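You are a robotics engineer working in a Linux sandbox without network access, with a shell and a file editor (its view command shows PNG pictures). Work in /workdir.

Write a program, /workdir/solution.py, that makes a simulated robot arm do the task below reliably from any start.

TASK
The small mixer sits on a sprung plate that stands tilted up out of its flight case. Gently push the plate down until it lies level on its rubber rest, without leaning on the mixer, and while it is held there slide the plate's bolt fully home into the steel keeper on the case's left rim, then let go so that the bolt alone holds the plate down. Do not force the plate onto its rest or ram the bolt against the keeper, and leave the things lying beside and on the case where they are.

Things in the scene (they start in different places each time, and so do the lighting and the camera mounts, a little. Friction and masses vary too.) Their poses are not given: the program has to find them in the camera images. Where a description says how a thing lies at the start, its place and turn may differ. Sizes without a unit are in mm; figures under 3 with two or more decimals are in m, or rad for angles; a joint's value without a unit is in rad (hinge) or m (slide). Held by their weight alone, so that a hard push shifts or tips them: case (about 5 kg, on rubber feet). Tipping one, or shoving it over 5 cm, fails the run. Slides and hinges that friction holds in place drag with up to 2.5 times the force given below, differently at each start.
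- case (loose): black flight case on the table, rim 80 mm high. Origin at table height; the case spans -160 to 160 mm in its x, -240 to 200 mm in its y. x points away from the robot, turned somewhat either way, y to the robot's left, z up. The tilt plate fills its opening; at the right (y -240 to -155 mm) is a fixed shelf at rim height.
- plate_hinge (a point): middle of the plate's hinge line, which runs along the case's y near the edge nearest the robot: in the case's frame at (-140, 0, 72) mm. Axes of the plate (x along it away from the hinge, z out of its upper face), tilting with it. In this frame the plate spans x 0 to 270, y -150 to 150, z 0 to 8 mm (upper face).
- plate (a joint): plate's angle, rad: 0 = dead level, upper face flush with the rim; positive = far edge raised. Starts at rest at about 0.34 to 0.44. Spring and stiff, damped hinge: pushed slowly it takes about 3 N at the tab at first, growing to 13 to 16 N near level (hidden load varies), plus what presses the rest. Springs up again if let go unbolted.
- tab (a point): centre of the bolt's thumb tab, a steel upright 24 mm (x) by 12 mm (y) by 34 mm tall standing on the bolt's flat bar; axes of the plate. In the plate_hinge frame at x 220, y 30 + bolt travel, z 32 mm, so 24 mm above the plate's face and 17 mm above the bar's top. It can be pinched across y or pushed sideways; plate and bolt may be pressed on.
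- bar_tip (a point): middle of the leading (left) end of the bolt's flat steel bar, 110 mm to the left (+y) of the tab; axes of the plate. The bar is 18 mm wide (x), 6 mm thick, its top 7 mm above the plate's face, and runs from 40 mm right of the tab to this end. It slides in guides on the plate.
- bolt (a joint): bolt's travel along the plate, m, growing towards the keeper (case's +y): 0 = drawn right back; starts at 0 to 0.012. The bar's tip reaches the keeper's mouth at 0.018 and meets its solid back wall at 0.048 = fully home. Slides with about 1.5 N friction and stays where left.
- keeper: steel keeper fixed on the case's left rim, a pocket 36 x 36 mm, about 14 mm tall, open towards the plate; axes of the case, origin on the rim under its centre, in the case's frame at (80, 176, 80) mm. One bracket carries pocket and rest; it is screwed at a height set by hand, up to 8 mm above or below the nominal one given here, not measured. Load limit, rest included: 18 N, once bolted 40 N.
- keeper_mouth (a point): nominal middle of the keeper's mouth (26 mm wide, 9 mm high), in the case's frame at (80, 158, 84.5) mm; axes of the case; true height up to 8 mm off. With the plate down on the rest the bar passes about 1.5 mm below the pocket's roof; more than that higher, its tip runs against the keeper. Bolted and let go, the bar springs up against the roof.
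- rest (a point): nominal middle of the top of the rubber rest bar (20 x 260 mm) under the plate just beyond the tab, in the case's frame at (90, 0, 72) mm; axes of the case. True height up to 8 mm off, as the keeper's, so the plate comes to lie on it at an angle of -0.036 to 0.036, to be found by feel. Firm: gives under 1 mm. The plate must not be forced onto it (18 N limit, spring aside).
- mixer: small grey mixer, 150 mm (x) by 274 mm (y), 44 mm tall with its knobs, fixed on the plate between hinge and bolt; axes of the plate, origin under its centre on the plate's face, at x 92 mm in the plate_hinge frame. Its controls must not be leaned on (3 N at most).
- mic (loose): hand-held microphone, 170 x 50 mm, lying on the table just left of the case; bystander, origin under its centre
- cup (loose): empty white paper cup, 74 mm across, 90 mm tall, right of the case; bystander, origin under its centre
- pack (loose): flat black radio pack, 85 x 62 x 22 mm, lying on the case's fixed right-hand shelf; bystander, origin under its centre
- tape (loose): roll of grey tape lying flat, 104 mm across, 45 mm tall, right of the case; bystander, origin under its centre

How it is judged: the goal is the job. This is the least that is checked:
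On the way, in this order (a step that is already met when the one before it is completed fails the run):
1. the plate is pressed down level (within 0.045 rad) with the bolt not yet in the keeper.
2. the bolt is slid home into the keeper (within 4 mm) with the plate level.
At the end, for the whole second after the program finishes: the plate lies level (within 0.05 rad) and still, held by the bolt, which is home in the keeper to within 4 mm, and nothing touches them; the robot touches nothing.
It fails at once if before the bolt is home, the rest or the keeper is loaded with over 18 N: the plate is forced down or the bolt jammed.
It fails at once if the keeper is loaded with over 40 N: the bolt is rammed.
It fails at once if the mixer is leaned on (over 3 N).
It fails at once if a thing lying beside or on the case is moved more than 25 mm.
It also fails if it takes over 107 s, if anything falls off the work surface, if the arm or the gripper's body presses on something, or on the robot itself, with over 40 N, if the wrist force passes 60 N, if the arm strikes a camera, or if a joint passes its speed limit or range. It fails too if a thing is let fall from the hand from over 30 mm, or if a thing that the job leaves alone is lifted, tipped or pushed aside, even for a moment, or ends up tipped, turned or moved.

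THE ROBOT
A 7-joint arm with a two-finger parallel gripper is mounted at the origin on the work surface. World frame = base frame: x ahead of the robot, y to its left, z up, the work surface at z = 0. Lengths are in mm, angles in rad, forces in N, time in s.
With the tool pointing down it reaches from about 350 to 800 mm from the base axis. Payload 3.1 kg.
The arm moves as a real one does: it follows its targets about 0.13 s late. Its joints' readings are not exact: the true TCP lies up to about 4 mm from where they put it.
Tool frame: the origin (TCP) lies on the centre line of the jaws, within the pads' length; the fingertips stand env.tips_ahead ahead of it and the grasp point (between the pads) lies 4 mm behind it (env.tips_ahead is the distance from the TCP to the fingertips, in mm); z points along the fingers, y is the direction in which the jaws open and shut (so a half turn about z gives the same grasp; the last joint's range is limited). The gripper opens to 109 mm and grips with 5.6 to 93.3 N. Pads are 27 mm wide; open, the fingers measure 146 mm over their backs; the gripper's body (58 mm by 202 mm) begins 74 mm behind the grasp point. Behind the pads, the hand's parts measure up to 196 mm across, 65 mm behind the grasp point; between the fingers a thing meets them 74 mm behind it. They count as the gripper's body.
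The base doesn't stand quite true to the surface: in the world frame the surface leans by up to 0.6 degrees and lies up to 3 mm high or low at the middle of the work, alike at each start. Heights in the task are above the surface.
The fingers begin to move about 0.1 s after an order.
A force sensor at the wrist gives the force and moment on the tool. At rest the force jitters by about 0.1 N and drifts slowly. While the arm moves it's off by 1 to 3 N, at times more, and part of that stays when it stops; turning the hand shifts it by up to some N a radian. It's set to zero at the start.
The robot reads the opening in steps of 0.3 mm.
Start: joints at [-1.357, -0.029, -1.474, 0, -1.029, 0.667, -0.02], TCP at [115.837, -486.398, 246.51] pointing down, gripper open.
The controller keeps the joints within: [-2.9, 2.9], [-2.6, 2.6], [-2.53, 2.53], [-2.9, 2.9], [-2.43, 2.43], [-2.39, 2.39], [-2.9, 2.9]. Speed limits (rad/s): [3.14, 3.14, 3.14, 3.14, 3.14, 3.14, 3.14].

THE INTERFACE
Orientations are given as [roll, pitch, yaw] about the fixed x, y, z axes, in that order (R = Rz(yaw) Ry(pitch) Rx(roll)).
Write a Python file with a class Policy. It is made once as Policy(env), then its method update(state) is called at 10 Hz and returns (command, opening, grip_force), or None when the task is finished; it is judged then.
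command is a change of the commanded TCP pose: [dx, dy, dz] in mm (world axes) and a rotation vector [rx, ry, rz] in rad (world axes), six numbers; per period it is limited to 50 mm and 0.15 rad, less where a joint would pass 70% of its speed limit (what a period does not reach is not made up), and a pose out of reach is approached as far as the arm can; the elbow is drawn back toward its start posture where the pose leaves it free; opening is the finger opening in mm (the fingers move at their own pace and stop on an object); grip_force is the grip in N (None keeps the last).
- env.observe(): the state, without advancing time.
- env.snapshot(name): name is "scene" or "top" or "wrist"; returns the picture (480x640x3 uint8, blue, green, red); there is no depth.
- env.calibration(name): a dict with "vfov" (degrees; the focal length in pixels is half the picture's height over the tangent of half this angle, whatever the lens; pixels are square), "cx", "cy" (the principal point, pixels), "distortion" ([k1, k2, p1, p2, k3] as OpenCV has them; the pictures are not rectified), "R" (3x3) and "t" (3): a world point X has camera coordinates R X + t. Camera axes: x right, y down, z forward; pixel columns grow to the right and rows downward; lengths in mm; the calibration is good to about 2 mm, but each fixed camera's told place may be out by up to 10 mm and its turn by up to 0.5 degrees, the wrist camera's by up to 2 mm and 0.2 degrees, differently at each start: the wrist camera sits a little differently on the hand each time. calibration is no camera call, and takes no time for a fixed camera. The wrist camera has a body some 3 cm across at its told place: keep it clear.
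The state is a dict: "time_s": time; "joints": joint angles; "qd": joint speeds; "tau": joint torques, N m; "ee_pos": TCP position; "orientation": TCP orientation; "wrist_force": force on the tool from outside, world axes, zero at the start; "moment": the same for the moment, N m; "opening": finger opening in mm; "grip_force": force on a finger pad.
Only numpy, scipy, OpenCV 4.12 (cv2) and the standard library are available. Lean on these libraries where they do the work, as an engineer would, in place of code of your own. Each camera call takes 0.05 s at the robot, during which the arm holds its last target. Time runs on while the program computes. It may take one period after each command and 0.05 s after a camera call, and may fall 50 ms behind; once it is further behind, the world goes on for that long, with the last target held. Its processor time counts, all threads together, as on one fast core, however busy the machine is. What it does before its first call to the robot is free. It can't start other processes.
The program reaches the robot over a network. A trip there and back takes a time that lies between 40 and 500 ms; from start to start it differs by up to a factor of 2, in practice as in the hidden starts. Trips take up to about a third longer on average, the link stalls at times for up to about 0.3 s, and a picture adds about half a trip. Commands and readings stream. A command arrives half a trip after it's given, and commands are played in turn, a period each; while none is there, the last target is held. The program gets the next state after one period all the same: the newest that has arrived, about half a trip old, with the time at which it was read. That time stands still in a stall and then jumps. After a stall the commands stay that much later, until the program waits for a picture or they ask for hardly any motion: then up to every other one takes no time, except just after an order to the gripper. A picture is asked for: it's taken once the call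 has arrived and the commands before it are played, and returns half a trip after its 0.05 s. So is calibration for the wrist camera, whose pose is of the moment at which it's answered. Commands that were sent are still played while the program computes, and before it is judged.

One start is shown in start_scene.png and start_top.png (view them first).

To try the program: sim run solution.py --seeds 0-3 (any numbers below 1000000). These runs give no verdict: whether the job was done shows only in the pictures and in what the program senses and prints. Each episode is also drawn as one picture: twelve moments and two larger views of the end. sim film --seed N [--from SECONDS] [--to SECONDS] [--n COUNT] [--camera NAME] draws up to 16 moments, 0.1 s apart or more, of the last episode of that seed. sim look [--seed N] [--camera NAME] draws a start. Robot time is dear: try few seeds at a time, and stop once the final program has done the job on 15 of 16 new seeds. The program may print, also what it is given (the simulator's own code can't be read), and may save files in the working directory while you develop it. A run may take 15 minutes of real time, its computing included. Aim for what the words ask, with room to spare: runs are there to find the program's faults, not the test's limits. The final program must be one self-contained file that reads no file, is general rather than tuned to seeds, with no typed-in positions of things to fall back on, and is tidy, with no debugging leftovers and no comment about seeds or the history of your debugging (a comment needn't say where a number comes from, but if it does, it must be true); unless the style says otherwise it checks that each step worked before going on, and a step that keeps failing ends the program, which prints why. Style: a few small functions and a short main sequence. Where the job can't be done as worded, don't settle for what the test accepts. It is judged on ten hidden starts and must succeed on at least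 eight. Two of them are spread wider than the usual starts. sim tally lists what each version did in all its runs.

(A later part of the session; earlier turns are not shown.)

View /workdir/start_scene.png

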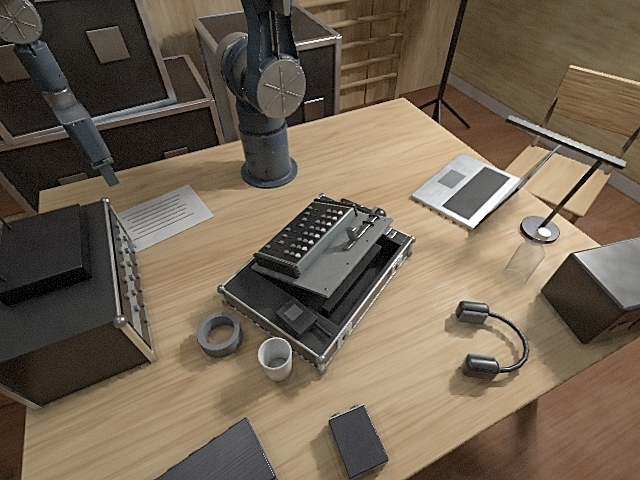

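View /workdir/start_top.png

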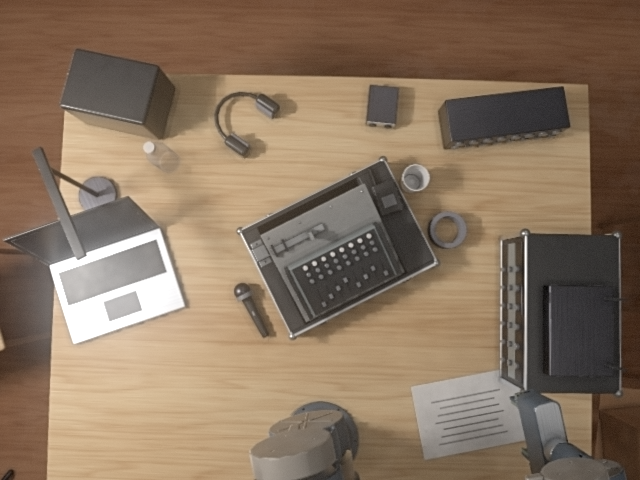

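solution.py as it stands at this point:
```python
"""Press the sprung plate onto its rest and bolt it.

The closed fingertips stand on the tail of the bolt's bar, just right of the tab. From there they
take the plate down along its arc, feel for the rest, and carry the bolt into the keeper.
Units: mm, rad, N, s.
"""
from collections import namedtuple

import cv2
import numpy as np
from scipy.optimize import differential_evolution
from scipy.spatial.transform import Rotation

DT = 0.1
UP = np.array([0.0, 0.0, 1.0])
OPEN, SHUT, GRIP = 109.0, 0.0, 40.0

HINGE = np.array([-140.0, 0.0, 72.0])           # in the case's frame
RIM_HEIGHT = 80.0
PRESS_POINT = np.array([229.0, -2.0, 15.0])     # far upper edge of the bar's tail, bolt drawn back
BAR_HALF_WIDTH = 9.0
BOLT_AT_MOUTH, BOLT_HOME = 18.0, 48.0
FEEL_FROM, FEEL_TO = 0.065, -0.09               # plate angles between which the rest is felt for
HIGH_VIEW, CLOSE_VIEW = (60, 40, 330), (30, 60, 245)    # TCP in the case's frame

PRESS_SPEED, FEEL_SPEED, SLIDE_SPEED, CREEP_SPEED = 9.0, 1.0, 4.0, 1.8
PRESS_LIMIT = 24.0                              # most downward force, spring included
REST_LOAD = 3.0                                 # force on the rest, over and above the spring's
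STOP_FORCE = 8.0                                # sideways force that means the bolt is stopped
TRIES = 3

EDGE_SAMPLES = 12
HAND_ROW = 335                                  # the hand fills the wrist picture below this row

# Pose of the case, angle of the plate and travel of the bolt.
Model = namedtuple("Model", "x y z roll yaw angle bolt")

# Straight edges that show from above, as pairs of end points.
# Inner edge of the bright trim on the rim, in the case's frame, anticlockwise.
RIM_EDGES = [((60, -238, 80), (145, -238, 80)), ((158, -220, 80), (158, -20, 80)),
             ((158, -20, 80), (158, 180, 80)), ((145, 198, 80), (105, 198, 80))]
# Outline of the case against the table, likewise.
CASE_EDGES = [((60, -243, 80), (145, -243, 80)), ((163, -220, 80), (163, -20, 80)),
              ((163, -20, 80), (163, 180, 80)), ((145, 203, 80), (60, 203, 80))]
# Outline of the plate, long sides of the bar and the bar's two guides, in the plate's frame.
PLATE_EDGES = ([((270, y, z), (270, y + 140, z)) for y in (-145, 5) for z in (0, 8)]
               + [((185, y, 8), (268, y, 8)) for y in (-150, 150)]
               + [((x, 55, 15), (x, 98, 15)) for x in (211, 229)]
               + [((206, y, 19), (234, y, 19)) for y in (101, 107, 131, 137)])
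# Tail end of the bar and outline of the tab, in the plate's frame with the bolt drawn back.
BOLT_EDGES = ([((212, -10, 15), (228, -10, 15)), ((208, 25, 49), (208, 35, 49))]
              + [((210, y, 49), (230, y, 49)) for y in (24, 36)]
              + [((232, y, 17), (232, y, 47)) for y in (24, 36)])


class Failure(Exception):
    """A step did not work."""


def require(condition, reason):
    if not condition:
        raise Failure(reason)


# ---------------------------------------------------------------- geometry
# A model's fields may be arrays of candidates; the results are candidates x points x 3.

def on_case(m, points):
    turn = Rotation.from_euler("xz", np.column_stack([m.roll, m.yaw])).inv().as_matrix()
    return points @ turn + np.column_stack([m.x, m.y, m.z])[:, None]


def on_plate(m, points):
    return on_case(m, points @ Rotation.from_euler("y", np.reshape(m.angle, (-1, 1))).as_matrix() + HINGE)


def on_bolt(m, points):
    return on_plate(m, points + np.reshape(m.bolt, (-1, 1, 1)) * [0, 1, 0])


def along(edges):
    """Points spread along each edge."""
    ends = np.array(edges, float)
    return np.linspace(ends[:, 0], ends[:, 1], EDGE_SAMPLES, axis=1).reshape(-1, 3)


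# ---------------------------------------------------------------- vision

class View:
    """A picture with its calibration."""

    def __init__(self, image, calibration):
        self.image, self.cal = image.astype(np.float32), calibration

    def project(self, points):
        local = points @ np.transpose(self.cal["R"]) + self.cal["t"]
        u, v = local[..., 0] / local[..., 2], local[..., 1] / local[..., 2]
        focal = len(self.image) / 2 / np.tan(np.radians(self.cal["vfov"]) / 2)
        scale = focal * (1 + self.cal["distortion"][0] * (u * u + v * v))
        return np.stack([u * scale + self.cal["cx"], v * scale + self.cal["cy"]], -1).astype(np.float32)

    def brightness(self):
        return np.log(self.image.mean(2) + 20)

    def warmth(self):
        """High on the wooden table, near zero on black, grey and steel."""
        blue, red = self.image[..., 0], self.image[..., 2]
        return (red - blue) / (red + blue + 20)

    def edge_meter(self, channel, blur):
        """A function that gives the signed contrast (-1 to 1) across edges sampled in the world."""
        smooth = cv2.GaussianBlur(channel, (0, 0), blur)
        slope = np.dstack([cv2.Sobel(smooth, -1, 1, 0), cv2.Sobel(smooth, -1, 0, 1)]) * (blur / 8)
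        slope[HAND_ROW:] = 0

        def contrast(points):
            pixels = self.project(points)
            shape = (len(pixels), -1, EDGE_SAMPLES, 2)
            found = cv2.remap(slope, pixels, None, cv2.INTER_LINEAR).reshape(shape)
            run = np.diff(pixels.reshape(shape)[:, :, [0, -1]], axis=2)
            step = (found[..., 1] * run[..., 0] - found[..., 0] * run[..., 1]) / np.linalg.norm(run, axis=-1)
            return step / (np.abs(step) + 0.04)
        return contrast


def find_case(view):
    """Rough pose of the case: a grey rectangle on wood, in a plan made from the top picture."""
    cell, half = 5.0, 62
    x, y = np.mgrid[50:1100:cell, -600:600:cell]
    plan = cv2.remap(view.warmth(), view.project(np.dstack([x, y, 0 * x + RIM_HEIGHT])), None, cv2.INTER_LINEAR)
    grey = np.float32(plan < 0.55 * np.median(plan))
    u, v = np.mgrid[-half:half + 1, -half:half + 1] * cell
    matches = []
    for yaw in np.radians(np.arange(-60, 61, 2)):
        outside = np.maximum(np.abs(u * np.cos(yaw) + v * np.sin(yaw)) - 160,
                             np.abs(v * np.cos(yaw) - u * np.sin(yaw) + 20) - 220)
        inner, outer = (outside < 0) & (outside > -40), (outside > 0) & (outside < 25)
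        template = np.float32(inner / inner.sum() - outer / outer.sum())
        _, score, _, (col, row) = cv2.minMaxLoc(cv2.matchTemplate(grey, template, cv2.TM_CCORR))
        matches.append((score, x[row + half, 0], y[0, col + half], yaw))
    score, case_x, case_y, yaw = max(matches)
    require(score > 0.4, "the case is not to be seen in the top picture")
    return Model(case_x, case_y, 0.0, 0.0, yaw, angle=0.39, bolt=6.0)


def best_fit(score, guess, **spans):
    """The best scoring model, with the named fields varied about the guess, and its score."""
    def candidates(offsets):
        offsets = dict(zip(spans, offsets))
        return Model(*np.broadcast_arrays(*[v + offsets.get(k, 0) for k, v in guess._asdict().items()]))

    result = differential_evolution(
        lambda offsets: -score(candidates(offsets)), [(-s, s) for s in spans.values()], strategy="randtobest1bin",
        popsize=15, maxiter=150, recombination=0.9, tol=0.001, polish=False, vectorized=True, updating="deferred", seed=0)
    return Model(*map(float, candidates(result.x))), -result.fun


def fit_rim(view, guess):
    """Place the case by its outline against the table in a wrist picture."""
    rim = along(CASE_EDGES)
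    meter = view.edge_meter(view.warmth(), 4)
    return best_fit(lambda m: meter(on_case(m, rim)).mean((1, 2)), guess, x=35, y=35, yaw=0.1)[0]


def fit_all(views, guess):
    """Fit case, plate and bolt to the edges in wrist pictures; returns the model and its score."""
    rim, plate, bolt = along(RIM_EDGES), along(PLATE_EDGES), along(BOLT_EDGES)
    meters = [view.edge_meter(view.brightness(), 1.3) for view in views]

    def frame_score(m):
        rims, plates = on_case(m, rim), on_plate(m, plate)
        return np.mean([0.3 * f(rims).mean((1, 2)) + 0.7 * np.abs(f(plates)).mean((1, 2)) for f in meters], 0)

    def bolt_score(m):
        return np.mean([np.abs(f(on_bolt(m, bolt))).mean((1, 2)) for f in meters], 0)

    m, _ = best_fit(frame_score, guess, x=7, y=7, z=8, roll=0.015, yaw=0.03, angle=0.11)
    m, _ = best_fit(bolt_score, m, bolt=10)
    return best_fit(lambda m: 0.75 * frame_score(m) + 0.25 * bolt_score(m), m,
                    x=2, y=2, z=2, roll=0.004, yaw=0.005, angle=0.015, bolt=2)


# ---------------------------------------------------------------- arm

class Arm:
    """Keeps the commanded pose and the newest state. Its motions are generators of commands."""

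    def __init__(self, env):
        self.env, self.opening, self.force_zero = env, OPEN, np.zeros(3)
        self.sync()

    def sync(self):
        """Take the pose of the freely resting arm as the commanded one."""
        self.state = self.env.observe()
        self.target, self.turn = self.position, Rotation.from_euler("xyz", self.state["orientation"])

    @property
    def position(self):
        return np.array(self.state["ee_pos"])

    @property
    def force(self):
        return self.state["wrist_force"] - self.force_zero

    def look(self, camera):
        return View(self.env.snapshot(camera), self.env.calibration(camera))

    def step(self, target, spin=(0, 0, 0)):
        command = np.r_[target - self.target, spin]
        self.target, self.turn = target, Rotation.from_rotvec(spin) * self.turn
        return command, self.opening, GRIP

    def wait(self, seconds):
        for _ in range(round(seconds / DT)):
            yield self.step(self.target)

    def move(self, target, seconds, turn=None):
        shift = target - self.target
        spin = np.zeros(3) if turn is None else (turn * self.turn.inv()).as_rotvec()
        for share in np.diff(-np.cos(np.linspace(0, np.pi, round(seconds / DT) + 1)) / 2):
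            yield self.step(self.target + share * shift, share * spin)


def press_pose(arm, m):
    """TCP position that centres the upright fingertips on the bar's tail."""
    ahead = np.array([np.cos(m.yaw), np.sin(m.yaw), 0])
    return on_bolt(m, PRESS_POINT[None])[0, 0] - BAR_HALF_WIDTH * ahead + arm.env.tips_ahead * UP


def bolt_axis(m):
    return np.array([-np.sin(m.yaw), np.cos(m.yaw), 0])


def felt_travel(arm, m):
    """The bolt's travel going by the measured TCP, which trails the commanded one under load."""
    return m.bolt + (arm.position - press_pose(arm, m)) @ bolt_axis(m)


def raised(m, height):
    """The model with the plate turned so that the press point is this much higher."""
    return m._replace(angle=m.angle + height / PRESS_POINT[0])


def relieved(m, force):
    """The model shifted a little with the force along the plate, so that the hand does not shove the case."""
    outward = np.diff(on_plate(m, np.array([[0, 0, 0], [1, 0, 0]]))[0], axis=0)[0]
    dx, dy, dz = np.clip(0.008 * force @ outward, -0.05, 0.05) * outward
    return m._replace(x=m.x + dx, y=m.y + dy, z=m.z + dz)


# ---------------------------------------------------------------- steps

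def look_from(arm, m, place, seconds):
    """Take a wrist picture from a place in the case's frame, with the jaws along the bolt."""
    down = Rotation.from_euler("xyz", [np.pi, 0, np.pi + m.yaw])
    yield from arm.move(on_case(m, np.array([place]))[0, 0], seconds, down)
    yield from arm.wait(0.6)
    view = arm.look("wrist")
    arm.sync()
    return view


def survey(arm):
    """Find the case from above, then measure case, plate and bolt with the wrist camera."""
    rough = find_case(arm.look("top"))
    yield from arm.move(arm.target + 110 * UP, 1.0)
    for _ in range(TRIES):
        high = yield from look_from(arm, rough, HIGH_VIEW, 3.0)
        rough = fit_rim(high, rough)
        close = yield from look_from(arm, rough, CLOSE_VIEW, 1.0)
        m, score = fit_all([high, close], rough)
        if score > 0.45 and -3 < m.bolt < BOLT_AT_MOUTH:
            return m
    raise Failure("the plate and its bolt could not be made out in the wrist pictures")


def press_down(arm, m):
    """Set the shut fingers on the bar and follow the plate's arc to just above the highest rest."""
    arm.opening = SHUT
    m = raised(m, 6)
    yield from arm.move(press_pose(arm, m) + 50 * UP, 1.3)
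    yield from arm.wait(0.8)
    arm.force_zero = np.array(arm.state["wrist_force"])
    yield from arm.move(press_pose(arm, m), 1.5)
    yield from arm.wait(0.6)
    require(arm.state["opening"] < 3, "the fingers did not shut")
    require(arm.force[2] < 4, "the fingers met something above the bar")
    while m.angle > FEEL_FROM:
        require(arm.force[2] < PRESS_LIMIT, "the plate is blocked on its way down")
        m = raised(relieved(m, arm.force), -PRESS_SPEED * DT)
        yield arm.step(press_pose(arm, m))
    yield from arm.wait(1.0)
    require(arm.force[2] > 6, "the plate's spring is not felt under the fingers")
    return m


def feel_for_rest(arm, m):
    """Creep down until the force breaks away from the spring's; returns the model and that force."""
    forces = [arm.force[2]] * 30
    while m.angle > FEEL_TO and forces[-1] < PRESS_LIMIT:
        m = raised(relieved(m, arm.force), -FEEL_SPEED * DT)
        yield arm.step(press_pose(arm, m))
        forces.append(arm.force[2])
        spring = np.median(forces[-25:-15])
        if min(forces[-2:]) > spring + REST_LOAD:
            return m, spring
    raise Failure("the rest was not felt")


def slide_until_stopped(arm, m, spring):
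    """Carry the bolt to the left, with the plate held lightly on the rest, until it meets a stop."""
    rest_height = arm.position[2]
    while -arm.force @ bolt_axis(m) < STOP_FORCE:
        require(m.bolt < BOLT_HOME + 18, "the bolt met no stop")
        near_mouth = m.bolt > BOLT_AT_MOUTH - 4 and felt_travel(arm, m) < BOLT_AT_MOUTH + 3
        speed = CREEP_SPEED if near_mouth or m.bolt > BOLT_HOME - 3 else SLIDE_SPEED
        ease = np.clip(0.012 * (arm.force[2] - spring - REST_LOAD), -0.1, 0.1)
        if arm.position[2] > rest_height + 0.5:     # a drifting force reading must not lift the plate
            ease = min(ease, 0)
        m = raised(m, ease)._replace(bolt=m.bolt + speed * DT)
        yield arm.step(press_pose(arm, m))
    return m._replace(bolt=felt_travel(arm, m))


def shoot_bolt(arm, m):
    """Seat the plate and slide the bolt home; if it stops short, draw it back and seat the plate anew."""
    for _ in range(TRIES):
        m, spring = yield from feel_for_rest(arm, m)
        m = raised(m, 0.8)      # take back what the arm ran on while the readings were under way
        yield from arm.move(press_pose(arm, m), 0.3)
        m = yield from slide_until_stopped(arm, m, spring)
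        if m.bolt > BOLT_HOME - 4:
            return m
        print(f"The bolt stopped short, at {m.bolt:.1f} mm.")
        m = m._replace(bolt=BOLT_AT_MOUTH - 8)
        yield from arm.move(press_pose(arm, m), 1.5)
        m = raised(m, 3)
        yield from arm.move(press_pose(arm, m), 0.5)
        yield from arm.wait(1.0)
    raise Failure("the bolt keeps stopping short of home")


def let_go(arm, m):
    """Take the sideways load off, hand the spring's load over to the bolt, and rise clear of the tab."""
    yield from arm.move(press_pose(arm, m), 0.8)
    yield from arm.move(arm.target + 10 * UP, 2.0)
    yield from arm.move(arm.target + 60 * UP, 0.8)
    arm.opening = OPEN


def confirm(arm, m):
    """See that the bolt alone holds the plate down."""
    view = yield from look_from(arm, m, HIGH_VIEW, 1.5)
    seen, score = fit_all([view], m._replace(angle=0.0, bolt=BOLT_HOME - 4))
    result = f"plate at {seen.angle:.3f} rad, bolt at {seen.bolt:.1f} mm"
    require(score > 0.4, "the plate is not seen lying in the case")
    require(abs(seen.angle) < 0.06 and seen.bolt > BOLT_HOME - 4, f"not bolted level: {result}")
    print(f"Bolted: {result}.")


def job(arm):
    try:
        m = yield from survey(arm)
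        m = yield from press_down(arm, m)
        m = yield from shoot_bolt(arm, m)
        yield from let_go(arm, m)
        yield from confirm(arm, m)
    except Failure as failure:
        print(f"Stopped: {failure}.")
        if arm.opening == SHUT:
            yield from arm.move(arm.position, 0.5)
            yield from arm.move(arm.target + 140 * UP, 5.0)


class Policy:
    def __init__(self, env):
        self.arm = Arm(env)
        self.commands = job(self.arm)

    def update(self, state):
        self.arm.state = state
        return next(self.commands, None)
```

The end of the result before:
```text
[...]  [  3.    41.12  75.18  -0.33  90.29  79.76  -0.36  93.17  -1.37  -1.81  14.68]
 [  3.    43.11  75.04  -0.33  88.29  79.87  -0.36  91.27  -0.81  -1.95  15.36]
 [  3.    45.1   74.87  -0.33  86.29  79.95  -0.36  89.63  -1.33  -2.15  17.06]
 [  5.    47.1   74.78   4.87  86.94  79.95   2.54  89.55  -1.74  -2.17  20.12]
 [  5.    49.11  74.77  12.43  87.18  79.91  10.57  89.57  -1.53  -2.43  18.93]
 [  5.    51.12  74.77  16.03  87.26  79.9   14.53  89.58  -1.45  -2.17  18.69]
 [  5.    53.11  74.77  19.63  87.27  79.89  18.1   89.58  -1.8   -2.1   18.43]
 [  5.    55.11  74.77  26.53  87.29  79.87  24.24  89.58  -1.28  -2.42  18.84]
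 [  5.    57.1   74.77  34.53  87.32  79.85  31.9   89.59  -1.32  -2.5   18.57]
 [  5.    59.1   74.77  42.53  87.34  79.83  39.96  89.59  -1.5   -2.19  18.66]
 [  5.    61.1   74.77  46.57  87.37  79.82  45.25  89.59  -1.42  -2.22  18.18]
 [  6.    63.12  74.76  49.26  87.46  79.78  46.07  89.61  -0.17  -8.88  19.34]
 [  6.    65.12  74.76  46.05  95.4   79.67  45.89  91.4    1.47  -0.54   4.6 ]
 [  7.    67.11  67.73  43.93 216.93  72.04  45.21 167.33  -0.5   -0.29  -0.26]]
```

```bash
cd /workdir; python3 - <<'E'
s=open('solution.py').read()
def rep(a,b):
    global s
    assert s.count(a)==1,a
    s=s.replace(a,b)
rep('''        m = raised(m, 3)
        yield from arm.move(press_pose(arm, m), 0.5)
''','''        # Come from above, or the force that builds up against the hinge's friction passes for the rest.
        m = raised(m, 2)
        yield from arm.move(press_pose(arm, raised(m, 7)), 1.0)
        yield from arm.move(press_pose(arm, m), 1.2)
''')
rep('''        m = yield from survey(arm)
        m = yield from press_down(arm, m)''','''        surveyed = yield from survey(arm)
        m = yield from press_down(arm, surveyed)''')
rep("yield from confirm(arm, m)","yield from confirm(arm, surveyed)")
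open('solution.py','w').write(s)
E
tail -8 inj.py | sed -n '/^_ff/,$p' > inj_tail.py; cat solution.py dbg_tail.py > dbg.py; cat dbg.py inj_tail.py > inj.py; sim run inj.py --seeds 123; sed -n 1,85p solution.py
```

```text
seed 123: ran (79.88 s, 0.36 s of it while the program computed)
  peaks (forces smoothed over 0.04 s; joint_speed as a share of its limit): {'wrist_N': 19.79, 'joint_speed': 0.23}
  printed:
    fit [544.498, -120.903, 0.88, 0.003, -0.464, 0.356, 11.54] 0.645 d [-0.253, -0.33, 0.88, 0.003]
    rest -0.0029 spring 14.3
    stop 18.5
    The bolt stopped short, at 18.5 mm.
    rest -0.0038 spring 14.2
    stop 48.2
    fit [544.086, -121.197, 1.916, 0.005, -0.466, 0.015, 49.205] 0.735 d [-0.412, -0.294, 1.036, -0.002]
    Bolted: plate at 0.015 rad, bolt at 49.2 mm.
    d/r_544_-120.pkl
    0 t 6.9 min [-2.7 -4.3 -3.6] max [1.5 2.5 2.9]
    1 t 21.0 min [-4.5 -3.3 -0.7] max [ 0.6  0.8 12.5]
    3 t 57.3 min [-4.1 -3.5  8.9] max [ 0.3  1.6 19.3]
    5 t 72.3 min [-2.4 -9.1  7.1] max [ 0.8  2.7 19.5]
    6 t 75.9 min [-1.7 -9.2 -1.3] max [ 2.4  0.1 19.2]
    lag 0.44
seed 123 drawn, picture: /workdir/pics/film_13_123.png
1 run
"""Press the sprung plate onto its rest and bolt it.

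The closed fingertips stand on the tail of the bolt's bar, just right of the tab. From there they
take the plate down along its arc, feel for the rest, and carry the bolt into the keeper.
Units: mm, rad, N, s.
"""
from collections import namedtuple

import cv2
import numpy as np
from scipy.optimize import differential_evolution
from scipy.spatial.transform import Rotation

DT = 0.1
UP = np.array([0.0, 0.0, 1.0])
OPEN, SHUT, GRIP = 109.0, 0.0, 40.0

HINGE = np.array([-140.0, 0.0, 72.0])           # in the case's frame
RIM_HEIGHT = 80.0
PRESS_POINT = np.array([229.0, -2.0, 15.0])     # far upper edge of the bar's tail, bolt drawn back
BAR_HALF_WIDTH = 9.0
BOLT_AT_MOUTH, BOLT_HOME = 18.0, 48.0
FEEL_FROM, FEEL_TO = 0.065, -0.09               # plate angles between which the rest is felt for
HIGH_VIEW, CLOSE_VIEW = (60, 40, 330), (30, 60, 245)    # TCP in the case's frame

PRESS_SPEED, FEEL_SPEED, SLIDE_SPEED, CREEP_SPEED = 9.0, 1.0, 4.0, 1.8
PRESS_LIMIT = 24.0                              # most downward force, spring included
REST_LOAD = 3.0                                 # force on the rest, over and above the spring's
STOP_FORCE = 8.0                                # sideways force that means the bolt is stopped
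TRIES = 3

EDGE_SAMPLES = 12
HAND_ROW = 335                                  # the hand fills the wrist picture below this row

# Pose of the case, angle of the plate and travel of the bolt.
Model = namedtuple("Model", "x y z roll yaw angle bolt")

# Straight edges that show from above, as pairs of end points.
# Inner edge of the bright trim on the rim, in the case's frame, anticlockwise.
RIM_EDGES = [((60, -238, 80), (145, -238, 80)), ((158, -220, 80), (158, -20, 80)),
             ((158, -20, 80), (158, 180, 80)), ((145, 198, 80), (105, 198, 80))]
# Outline of the case against the table, likewise.
CASE_EDGES = [((60, -243, 80), (145, -243, 80)), ((163, -220, 80), (163, -20, 80)),
              ((163, -20, 80), (163, 180, 80)), ((145, 203, 80), (60, 203, 80))]
# Outline of the plate, long sides of the bar and the bar's two guides, in the plate's frame.
PLATE_EDGES = ([((270, y, z), (270, y + 140, z)) for y in (-145, 5) for z in (0, 8)]
               + [((185, y, 8), (268, y, 8)) for y in (-150, 150)]
               + [((x, 55, 15), (x, 98, 15)) for x in (211, 229)]
               + [((206, y, 19), (234, y, 19)) for y in (101, 107, 131, 137)])
# Tail end of the bar and outline of the tab, in the plate's frame with the bolt drawn back.
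BOLT_EDGES = ([((212, -10, 15), (228, -10, 15)), ((208, 25, 49), (208, 35, 49))]
              + [((210, y, 49), (230, y, 49)) for y in (24, 36)]
              + [((232, y, 17), (232, y, 47)) for y in (24, 36)])


class Failure(Exception):
    """A step did not work."""


def require(condition, reason):
    if not condition:
        raise Failure(reason)


# ---------------------------------------------------------------- geometry
# A model's fields may be arrays of candidates; the results are candidates x points x 3.

def on_case(m, points):
    turn = Rotation.from_euler("xz", np.column_stack([m.roll, m.yaw])).inv().as_matrix()
    return points @ turn + np.column_stack([m.x, m.y, m.z])[:, None]


def on_plate(m, points):
    return on_case(m, points @ Rotation.from_euler("y", np.reshape(m.angle, (-1, 1))).as_matrix() + HINGE)


def on_bolt(m, points):
    return on_plate(m, points + np.reshape(m.bolt, (-1, 1, 1)) * [0, 1, 0])


def along(edges):
    """Points spread along each edge."""
    ends = np.array(edges, float)
    return np.linspace(ends[:, 0], ends[:, 1], EDGE_SAMPLES, axis=1).reshape(-1, 3)
```

```bash
cd /workdir; cat > v6.py <<'E'
import pickle,glob
from solution import *
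np.set_printoptions(precision=3,suppress=True,linewidth=200)
rng=np.random.default_rng(0)
for f in sorted(glob.glob('d/r_*'))+glob.glob('d/p2*')+glob.glob('d/p1*'):
    D=pickle.load(open(f,'rb')); D=D[1:] if 'p1' in f else D[0]
    V=[View(*d[:2]) for d in D[:3]]
    g=find_case(View(*pickle.load(open(f,'rb'))[0][:2])) if 'p1' in f else find_case(V[0]); o=[]
    for k in range(20):
        r=fit_rim(V[1],g._replace(x=g.x+rng.uniform(-12,12),y=g.y+rng.uniform(-12,12),yaw=g.yaw+rng.uniform(-.04,.04),angle=.39+rng.uniform(-.04,.04)))
        m,s=fit_all(V[1:],r); o.append(np.r_[m,s])
    o=np.array(o); print(f,np.abs(o-np.median(o,0)).max(0),o[:,-1].min().round(3),(np.median(o,0)[:7]-g)[[0,1,4]])
E
python3 v6.py
```

```text
d/r_504_117.pkl [0.145 0.31  0.36  0.001 0.002 0.001 0.224 0.   ] 0.63 [ 4.511 12.347  0.019]
d/r_518_1.pkl [0.129 0.161 0.421 0.001 0.001 0.002 0.127 0.   ] 0.646 [3.32  5.889 0.012]
d/r_544_-120.pkl [0.096 0.158 0.217 0.001 0.001 0.001 0.147 0.   ] 0.644 [ -5.584 -16.042  -0.01 ]
d/r_565_-81.pkl [0.08  0.163 0.18  0.001 0.001 0.001 0.174 0.   ] 0.561 [ -0.057 -16.116   0.013]
d/r_567_-66.pkl [0.207 0.207 0.49  0.003 0.001 0.002 0.38  0.   ] 0.634 [-2.468 -1.558 -0.02 ]
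d/r_586_13.pkl [0.294 0.185 0.335 0.001 0.001 0.004 0.234 0.001] 0.647 [ 6.411 -0.821  0.01 ]
d/r_593_-58.pkl [0.142 0.187 0.321 0.002 0.001 0.001 0.176 0.   ] 0.634 [ 8.212 -3.257  0.028]
d/p2_530_-4.pkl [0.17  0.119 0.219 0.001 0.001 0.002 0.193 0.   ] 0.59 [ 5.279 -9.619  0.01 ]
d/p1_522_8.pkl [23.079  3.957  1.095  0.012  0.041  0.036  0.192  0.287] 0.283 [ 5.402 -9.731  0.011]
d/p1_570_-65.pkl [0.093 0.161 0.338 0.001 0.    0.001 0.17  0.   ] 0.613 [-2.203 -1.386 -0.022]
d/p1_548_104.pkl [0.229 0.183 0.431 0.001 0.001 0.003 0.223 0.   ] 0.646 [ 5.097  5.861 -0.012]
```

```bash
cd /workdir; python3 - <<'E'
s=open('solution.py').read()
a=s[s.index("        lambda offsets: -score"):s.index("    return Model(*map(float")]
s=s.replace(a,'''        lambda offsets: -score(candidates(offsets)), [(-s, s) for s in spans.values()],
        strategy="randtobest1bin", popsize=180 // len(spans), maxiter=150, recombination=0.9, tol=0.001,
        polish=False, vectorized=True, updating="deferred", seed=0)
''')
s=s.replace("    rim = along(CASE_EDGES)","    outline = along(CASE_EDGES)").replace("meter(on_case(m, rim))","meter(on_case(m, outline))")
open('solution.py','w').write(s)
E
python3 v6.py | cut -c1-90; sim run solution.py --seeds 200-207
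```

```text
d/r_504_117.pkl [0.204 0.223 0.369 0.002 0.001 0.001 0.341 0.   ] 0.63 [ 4.514 12.301  0.0
d/r_518_1.pkl [0.126 0.21  0.346 0.002 0.001 0.002 0.154 0.   ] 0.646 [3.272 5.937 0.012]
d/r_544_-120.pkl [0.086 0.18  0.425 0.001 0.001 0.001 0.176 0.   ] 0.644 [ -5.634 -16.061 
d/r_565_-81.pkl [0.153 0.14  0.216 0.001 0.001 0.002 0.117 0.   ] 0.561 [ -0.072 -16.095  
d/r_567_-66.pkl [0.161 0.199 0.479 0.002 0.001 0.001 0.438 0.   ] 0.634 [-2.51  -1.563 -0.
d/r_586_13.pkl [0.103 0.188 0.362 0.001 0.001 0.001 0.127 0.   ] 0.647 [ 6.431 -0.8    0.0
d/r_593_-58.pkl [0.123 0.196 0.35  0.001 0.001 0.001 0.172 0.   ] 0.635 [ 8.229 -3.209  0.
d/p2_530_-4.pkl [0.129 0.098 0.289 0.001 0.001 0.002 0.221 0.   ] 0.59 [ 5.282 -9.607  0.0
d/p1_522_8.pkl [0.124 0.18  0.232 0.001 0.001 0.001 0.209 0.   ] 0.57 [ 5.419 -9.729  0.01
d/p1_570_-65.pkl [0.157 0.239 0.392 0.002 0.001 0.002 0.225 0.   ] 0.613 [-2.217 -1.361 -0
d/p1_548_104.pkl [0.202 0.12  0.316 0.001 0.001 0.002 0.235 0.   ] 0.646 [ 5.085  5.883 -0
seed 200: ran (63.38 s, 0.64 s of it while the program computed)
  peaks (forces smoothed over 0.04 s; joint_speed as a share of its limit): {'wrist_N': 21.4, 'joint_speed': 0.29}
  printed:
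    Bolted: plate at -0.007 rad, bolt at 47.8 mm.
seed 201: ran (65.64 s, 0.61 s of it while the program computed)
  peaks (forces smoothed over 0.04 s; joint_speed as a share of its limit): {'wrist_N': 22.0, 'joint_speed': 0.25}
  printed:
    Bolted: plate at -0.005 rad, bolt at 49.0 mm.
seed 202: ran (66.26 s, 0.57 s of it while the program computed)
  peaks (forces smoothed over 0.04 s; joint_speed as a share of its limit): {'wrist_N': 19.98, 'joint_speed': 0.23}
  printed:
    Bolted: plate at -0.004 rad, bolt at 51.0 mm.
seed 203: ran (58.49 s, 0.62 s of it while the program computed)
  peaks (forces smoothed over 0.04 s; joint_speed as a share of its limit): {'wrist_N': 20.82, 'joint_speed': 0.28}
  printed:
    Bolted: plate at 0.028 rad, bolt at 47.2 mm.
seed 204: ran (71.45 s, 0.63 s of it while the program computed)
  peaks (forces smoothed over 0.04 s; joint_speed as a share of its limit): {'wrist_N': 21.44, 'joint_speed': 0.32}
  printed:
    Bolted: plate at -0.007 rad, bolt at 50.6 mm.
seed 205: ran (71.79 s, 0.57 s of it while the program computed)
  peaks (forces smoothed over 0.04 s; joint_speed as a share of its limit): {'wrist_N': 23.17, 'joint_speed': 0.29}
  printed:
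    Bolted: plate at -0.039 rad, bolt at 49.8 mm.
seed 206: ran (67.99 s, 0.59 s of it while the program computed)
  peaks (forces smoothed over 0.04 s; joint_speed as a share of its limit): {'wrist_N': 21.83, 'joint_speed': 0.26}
  printed:
    Bolted: plate at -0.039 rad, bolt at 49.7 mm.
seed 207: ran (63.5 s, 0.61 s of it while the program computed)
  peaks (forces smoothed over 0.04 s; joint_speed as a share of its limit): {'wrist_N': 22.44, 'joint_speed': 0.24}
  printed:
    Bolted: plate at 0.011 rad, bolt at 48.0 mm.
seed 200 drawn, picture: /workdir/pics/film_21_200.png
seed 201 drawn, picture: /workdir/pics/film_21_201.png
seed 202 drawn, picture: /workdir/pics/film_21_202.png
seed 203 drawn, picture: /workdir/pics/film_21_203.png
seed 204 drawn, picture: /workdir/pics/film_21_204.png
seed 205 drawn, picture: /workdir/pics/film_21_205.png
seed 206 drawn, picture: /workdir/pics/film_21_206.png
seed 207 drawn, picture: /workdir/pics/film_21_207.png
8 run
```

```bash
cd /workdir; sim run solution.py --seeds 208-215 | grep -v drawn; python3 -c "
import cv2,glob,numpy as np
F=[glob.glob(f'pics/film_*_{s}.png')[0] for s in range(200,216)]
I=[cv2.resize(cv2.imread(f)[740:970,90:390],None,fx=1.6,fy=1.6,interpolation=cv2.INTER_CUBIC) for f in F]
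cv2.imwrite('m.png',np.vstack([np.hstack(I[k:k+4]) for k in range(0,16,4)]))
I=[cv2.resize(np.hstack([a[70:190,70:230],a[520:640,970:1130]]),None,fx=1.5,fy=1.5,interpolation=cv2.INTER_CUBIC) for a in map(cv2.imread,F)]
cv2.imwrite('m2.png',np.vstack([np.hstack(I[k:k+4]) for k in range(0,16,4)]))"; sim tally
```

View /workdir/m.png

View /workdir/m2.png

```text
seed 208: ran (59.98 s, 0.56 s of it while the program computed)
  peaks (forces smoothed over 0.04 s; joint_speed as a share of its limit): {'wrist_N': 19.34, 'joint_speed': 0.31}
  printed:
    Bolted: plate at 0.006 rad, bolt at 50.1 mm.
seed 209: ran (63.28 s, 0.53 s of it while the program computed)
  peaks (forces smoothed over 0.04 s; joint_speed as a share of its limit): {'wrist_N': 19.22, 'joint_speed': 0.29}
  printed:
    Bolted: plate at 0.018 rad, bolt at 48.4 mm.
seed 210: ran (63.84 s, 0.62 s of it while the program computed)
  peaks (forces smoothed over 0.04 s; joint_speed as a share of its limit): {'wrist_N': 20.21, 'joint_speed': 0.31}
  printed:
    Bolted: plate at 0.005 rad, bolt at 47.4 mm.
seed 211: ran (55.41 s, 0.57 s of it while the program computed)
  peaks (forces smoothed over 0.04 s; joint_speed as a share of its limit): {'wrist_N': 18.55, 'joint_speed': 0.25}
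  printed:
    Bolted: plate at 0.026 rad, bolt at 49.6 mm.
seed 212: ran (71.26 s, 0.54 s of it while the program computed)
  peaks (forces smoothed over 0.04 s; joint_speed as a share of its limit): {'wrist_N': 21.63, 'joint_speed': 0.28}
  printed:
    Bolted: plate at -0.012 rad, bolt at 47.1 mm.
seed 213: ran (57.93 s, 0.55 s of it while the program computed)
  peaks (forces smoothed over 0.04 s; joint_speed as a share of its limit): {'wrist_N': 21.15, 'joint_speed': 0.24}
  printed:
    Bolted: plate at 0.025 rad, bolt at 47.2 mm.
seed 214: ran (58.42 s, 0.57 s of it while the program computed)
  peaks (forces smoothed over 0.04 s; joint_speed as a share of its limit): {'wrist_N': 20.35, 'joint_speed': 0.25}
  printed:
    Bolted: plate at 0.018 rad, bolt at 50.2 mm.
seed 215: ran (70.97 s, 0.53 s of it while the program computed)
  peaks (forces smoothed over 0.04 s; joint_speed as a share of its limit): {'wrist_N': 22.49, 'joint_speed': 0.24}
  printed:
    Bolted: plate at -0.034 rad, bolt at 47.9 mm.
8 run
version 1, p0.py: 1 runs, on seeds 1; peak wrist force 0 N, highest fall 0 mm, largest shift of a thing to be left alone 0 mm
version 2, p1.py: 3 runs, on seeds 1-2,6; peak wrist force 3 N, highest fall 0 mm, largest shift of a thing to be left alone 0 mm
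version 3, p2.py: 1 runs, on seeds 1; peak wrist force 27 N, highest fall 0 mm, largest shift of a thing to be left alone 0 mm
version 4, dbg.py: 4 runs, on seeds 2-5; peak wrist force 24 N, highest fall 0 mm, largest shift of a thing to be left alone 0 mm
version 5, dbg.py: 2 runs, on seeds 103,109; peak wrist force 22 N, highest fall 0 mm, largest shift of a thing to be left alone 0 mm
version 6, inj.py: 1 runs, on seeds 123; peak wrist force 19 N, highest fall 0 mm, largest shift of a thing to be left alone 0 mm
version 7, inj.py: 1 runs, on seeds 123; peak wrist force 20 N, highest fall 0 mm, largest shift of a thing to be left alone 0 mm
version 8, solution.py as it stands: 16 runs, on seeds 200-215; peak wrist force 23 N, highest fall 0 mm, largest shift of a thing to be left alone 0 mm
```

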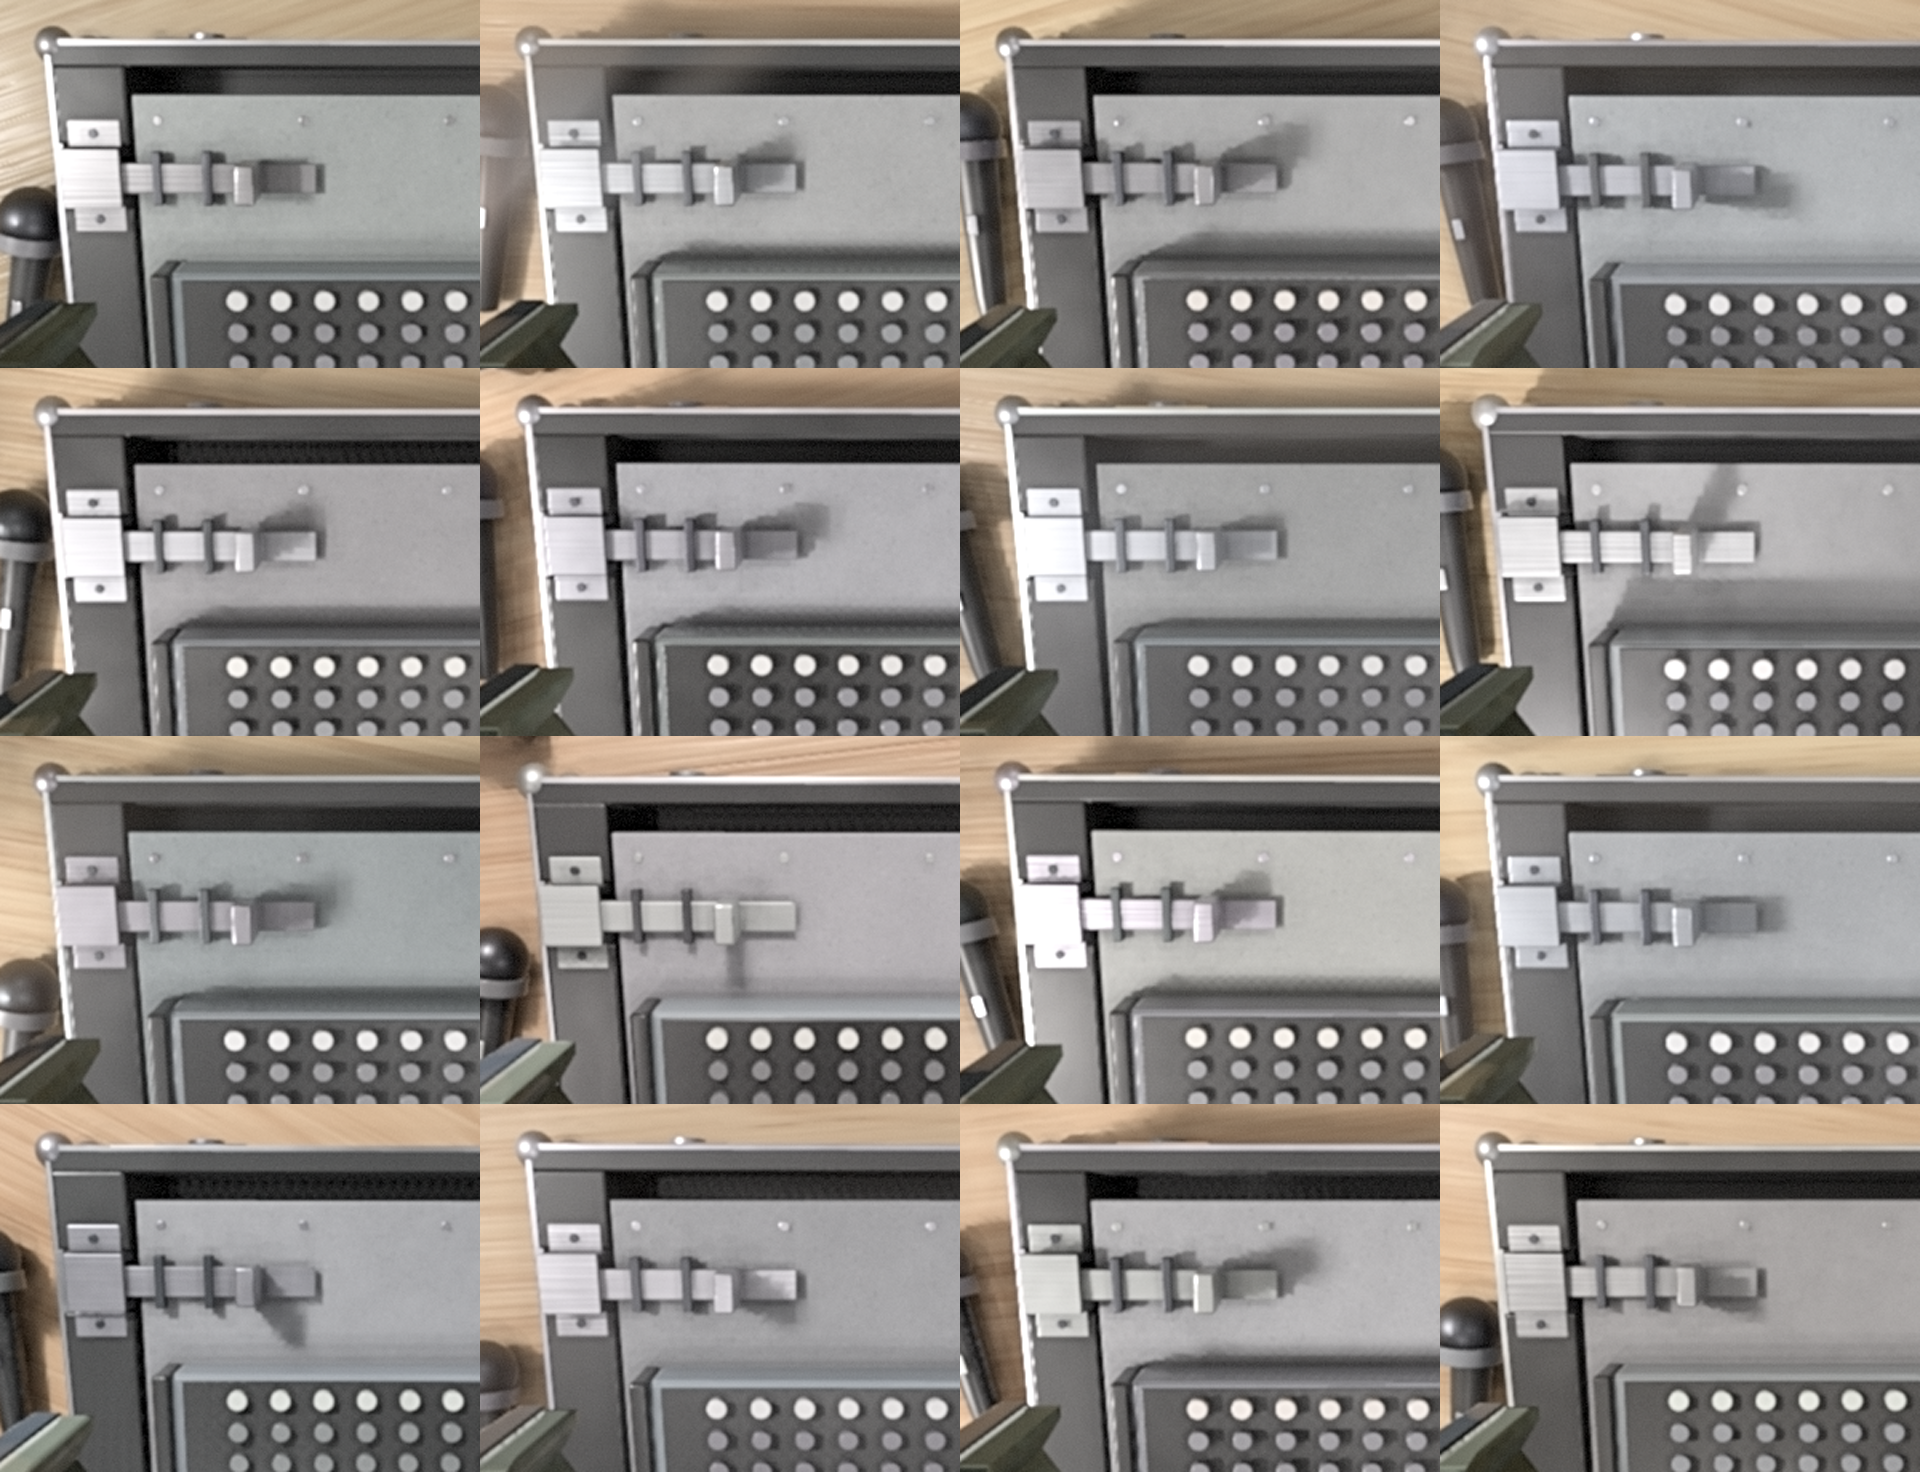

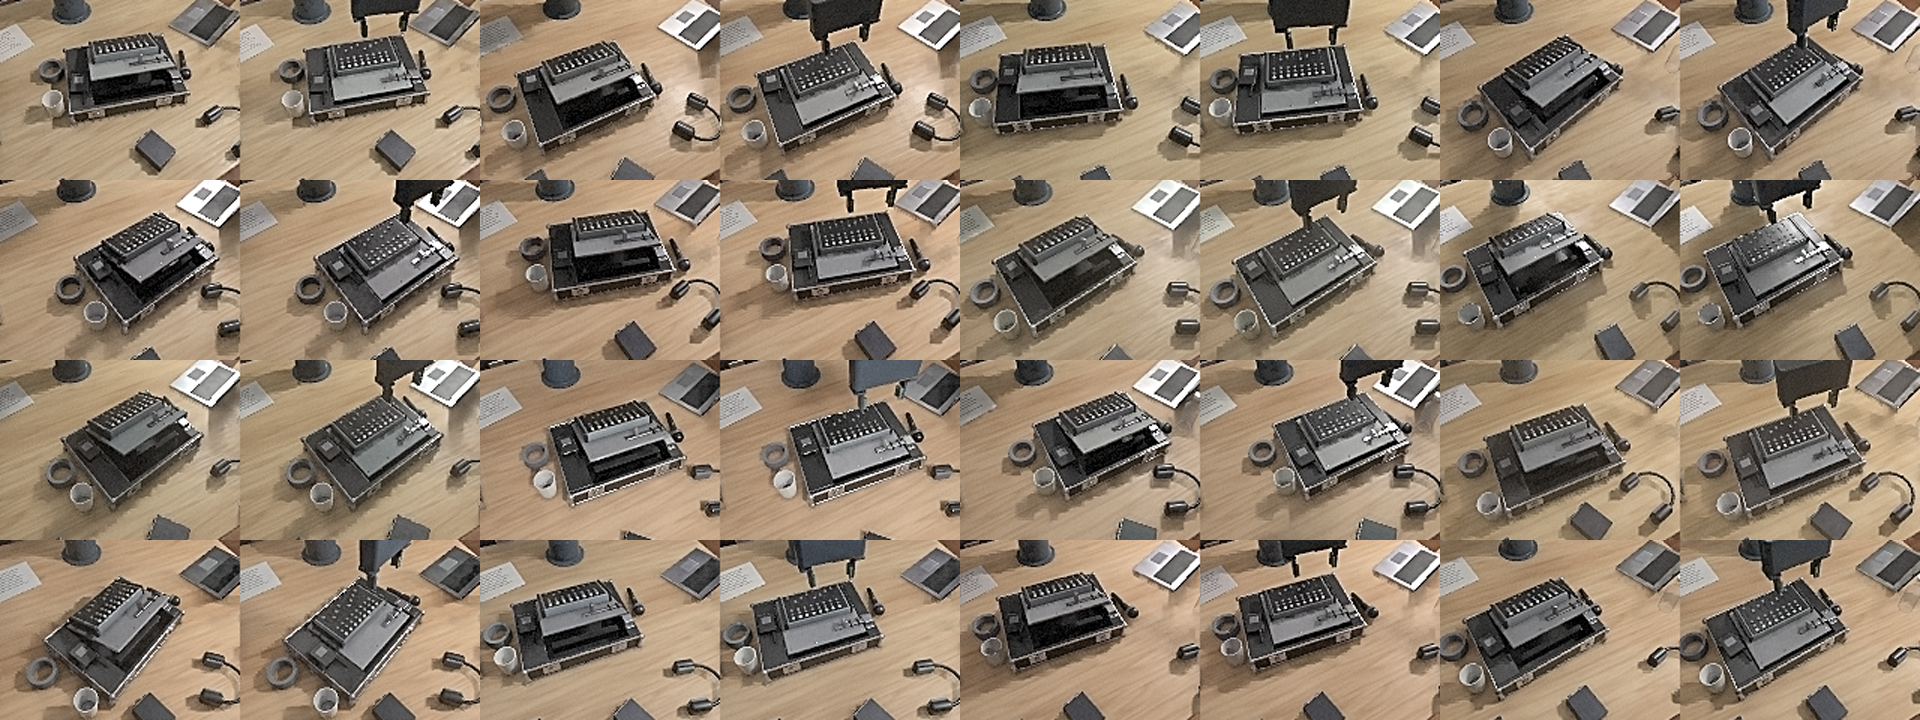

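```bash
cd /workdir; sed -n '/- steps/,$p' solution.py; grep -n "open(\|pickle" solution.py; sim tally | tail -1
```

```text
# ---------------------------------------------------------------- steps

def look_from(arm, m, place, seconds):
    """Take a wrist picture from a place in the case's frame, with the jaws along the bolt."""
    down = Rotation.from_euler("xyz", [np.pi, 0, np.pi + m.yaw])
    yield from arm.move(on_case(m, np.array([place]))[0, 0], seconds, down)
    yield from arm.wait(0.6)
    view = arm.look("wrist")
    arm.sync()
    return view


def survey(arm):
    """Find the case from above, then measure case, plate and bolt with the wrist camera."""
    rough = find_case(arm.look("top"))
    yield from arm.move(arm.target + 110 * UP, 1.0)
    for _ in range(TRIES):
        high = yield from look_from(arm, rough, HIGH_VIEW, 3.0)
        rough = fit_rim(high, rough)
        close = yield from look_from(arm, rough, CLOSE_VIEW, 1.0)
        m, score = fit_all([high, close], rough)
        if score > 0.45 and -3 < m.bolt < BOLT_AT_MOUTH:
            return m
    raise Failure("the plate and its bolt could not be made out in the wrist pictures")


def press_down(arm, m):
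    """Set the shut fingers on the bar and follow the plate's arc to just above the highest rest."""
    arm.opening = SHUT
    m = raised(m, 6)
    yield from arm.move(press_pose(arm, m) + 50 * UP, 1.3)
    yield from arm.wait(0.8)
    arm.force_zero = np.array(arm.state["wrist_force"])
    yield from arm.move(press_pose(arm, m), 1.5)
    yield from arm.wait(0.6)
    require(arm.state["opening"] < 3, "the fingers did not shut")
    require(arm.force[2] < 4, "the fingers met something above the bar")
    while m.angle > FEEL_FROM:
        require(arm.force[2] < PRESS_LIMIT, "the plate is blocked on its way down")
        m = raised(relieved(m, arm.force), -PRESS_SPEED * DT)
        yield arm.step(press_pose(arm, m))
    yield from arm.wait(1.0)
    require(arm.force[2] > 6, "the plate's spring is not felt under the fingers")
    return m


def feel_for_rest(arm, m):
    """Creep down until the force breaks away from the spring's; returns the model and that force."""
    forces = [arm.force[2]] * 30
    while m.angle > FEEL_TO and forces[-1] < PRESS_LIMIT:
        m = raised(relieved(m, arm.force), -FEEL_SPEED * DT)
        yield arm.step(press_pose(arm, m))
        forces.append(arm.force[2])
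        spring = np.median(forces[-25:-15])
        if min(forces[-2:]) > spring + REST_LOAD:
            return m, spring
    raise Failure("the rest was not felt")


def slide_until_stopped(arm, m, spring):
    """Carry the bolt to the left, with the plate held lightly on the rest, until it meets a stop."""
    rest_height = arm.position[2]
    while -arm.force @ bolt_axis(m) < STOP_FORCE:
        require(m.bolt < BOLT_HOME + 18, "the bolt met no stop")
        near_mouth = m.bolt > BOLT_AT_MOUTH - 4 and felt_travel(arm, m) < BOLT_AT_MOUTH + 3
        speed = CREEP_SPEED if near_mouth or m.bolt > BOLT_HOME - 3 else SLIDE_SPEED
        ease = np.clip(0.012 * (arm.force[2] - spring - REST_LOAD), -0.1, 0.1)
        if arm.position[2] > rest_height + 0.5:     # a drifting force reading must not lift the plate
            ease = min(ease, 0)
        m = raised(m, ease)._replace(bolt=m.bolt + speed * DT)
        yield arm.step(press_pose(arm, m))
    return m._replace(bolt=felt_travel(arm, m))


def shoot_bolt(arm, m):
    """Seat the plate and slide the bolt home; if it stops short, draw it back and seat the plate anew."""
    for _ in range(TRIES):
        m, spring = yield from feel_for_rest(arm, m)
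        m = raised(m, 0.8)      # take back what the arm ran on while the readings were under way
        yield from arm.move(press_pose(arm, m), 0.3)
        m = yield from slide_until_stopped(arm, m, spring)
        if m.bolt > BOLT_HOME - 4:
            return m
        print(f"The bolt stopped short, at {m.bolt:.1f} mm.")
        m = m._replace(bolt=BOLT_AT_MOUTH - 8)
        yield from arm.move(press_pose(arm, m), 1.5)
        # Come from above, or the force that builds up against the hinge's friction passes for the rest.
        m = raised(m, 2)
        yield from arm.move(press_pose(arm, raised(m, 7)), 1.0)
        yield from arm.move(press_pose(arm, m), 1.2)
        yield from arm.wait(1.0)
    raise Failure("the bolt keeps stopping short of home")


def let_go(arm, m):
    """Take the sideways load off, hand the spring's load over to the bolt, and rise clear of the tab."""
    yield from arm.move(press_pose(arm, m), 0.8)
    yield from arm.move(arm.target + 10 * UP, 2.0)
    yield from arm.move(arm.target + 60 * UP, 0.8)
    arm.opening = OPEN


def confirm(arm, m):
    """See that the bolt alone holds the plate down."""
    view = yield from look_from(arm, m, HIGH_VIEW, 1.5)
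    seen, score = fit_all([view], m._replace(angle=0.0, bolt=BOLT_HOME - 4))
    result = f"plate at {seen.angle:.3f} rad, bolt at {seen.bolt:.1f} mm"
    require(score > 0.4, "the plate is not seen lying in the case")
    require(abs(seen.angle) < 0.06 and seen.bolt > BOLT_HOME - 4, f"not bolted level: {result}")
    print(f"Bolted: {result}.")


def job(arm):
    try:
        surveyed = yield from survey(arm)
        m = yield from press_down(arm, surveyed)
        m = yield from shoot_bolt(arm, m)
        yield from let_go(arm, m)
        yield from confirm(arm, surveyed)
    except Failure as failure:
        print(f"Stopped: {failure}.")
        if arm.opening == SHUT:
            yield from arm.move(arm.position, 0.5)
            yield from arm.move(arm.target + 140 * UP, 5.0)


class Policy:
    def __init__(self, env):
        self.arm = Arm(env)
        self.commands = job(self.arm)

    def update(self, state):
        self.arm.state = state
        return next(self.commands, None)
version 8, solution.py as it stands: 16 runs, on seeds 200-215; peak wrist force 23 N, highest fall 0 mm, largest shift of a thing to be left alone 0 mm
```

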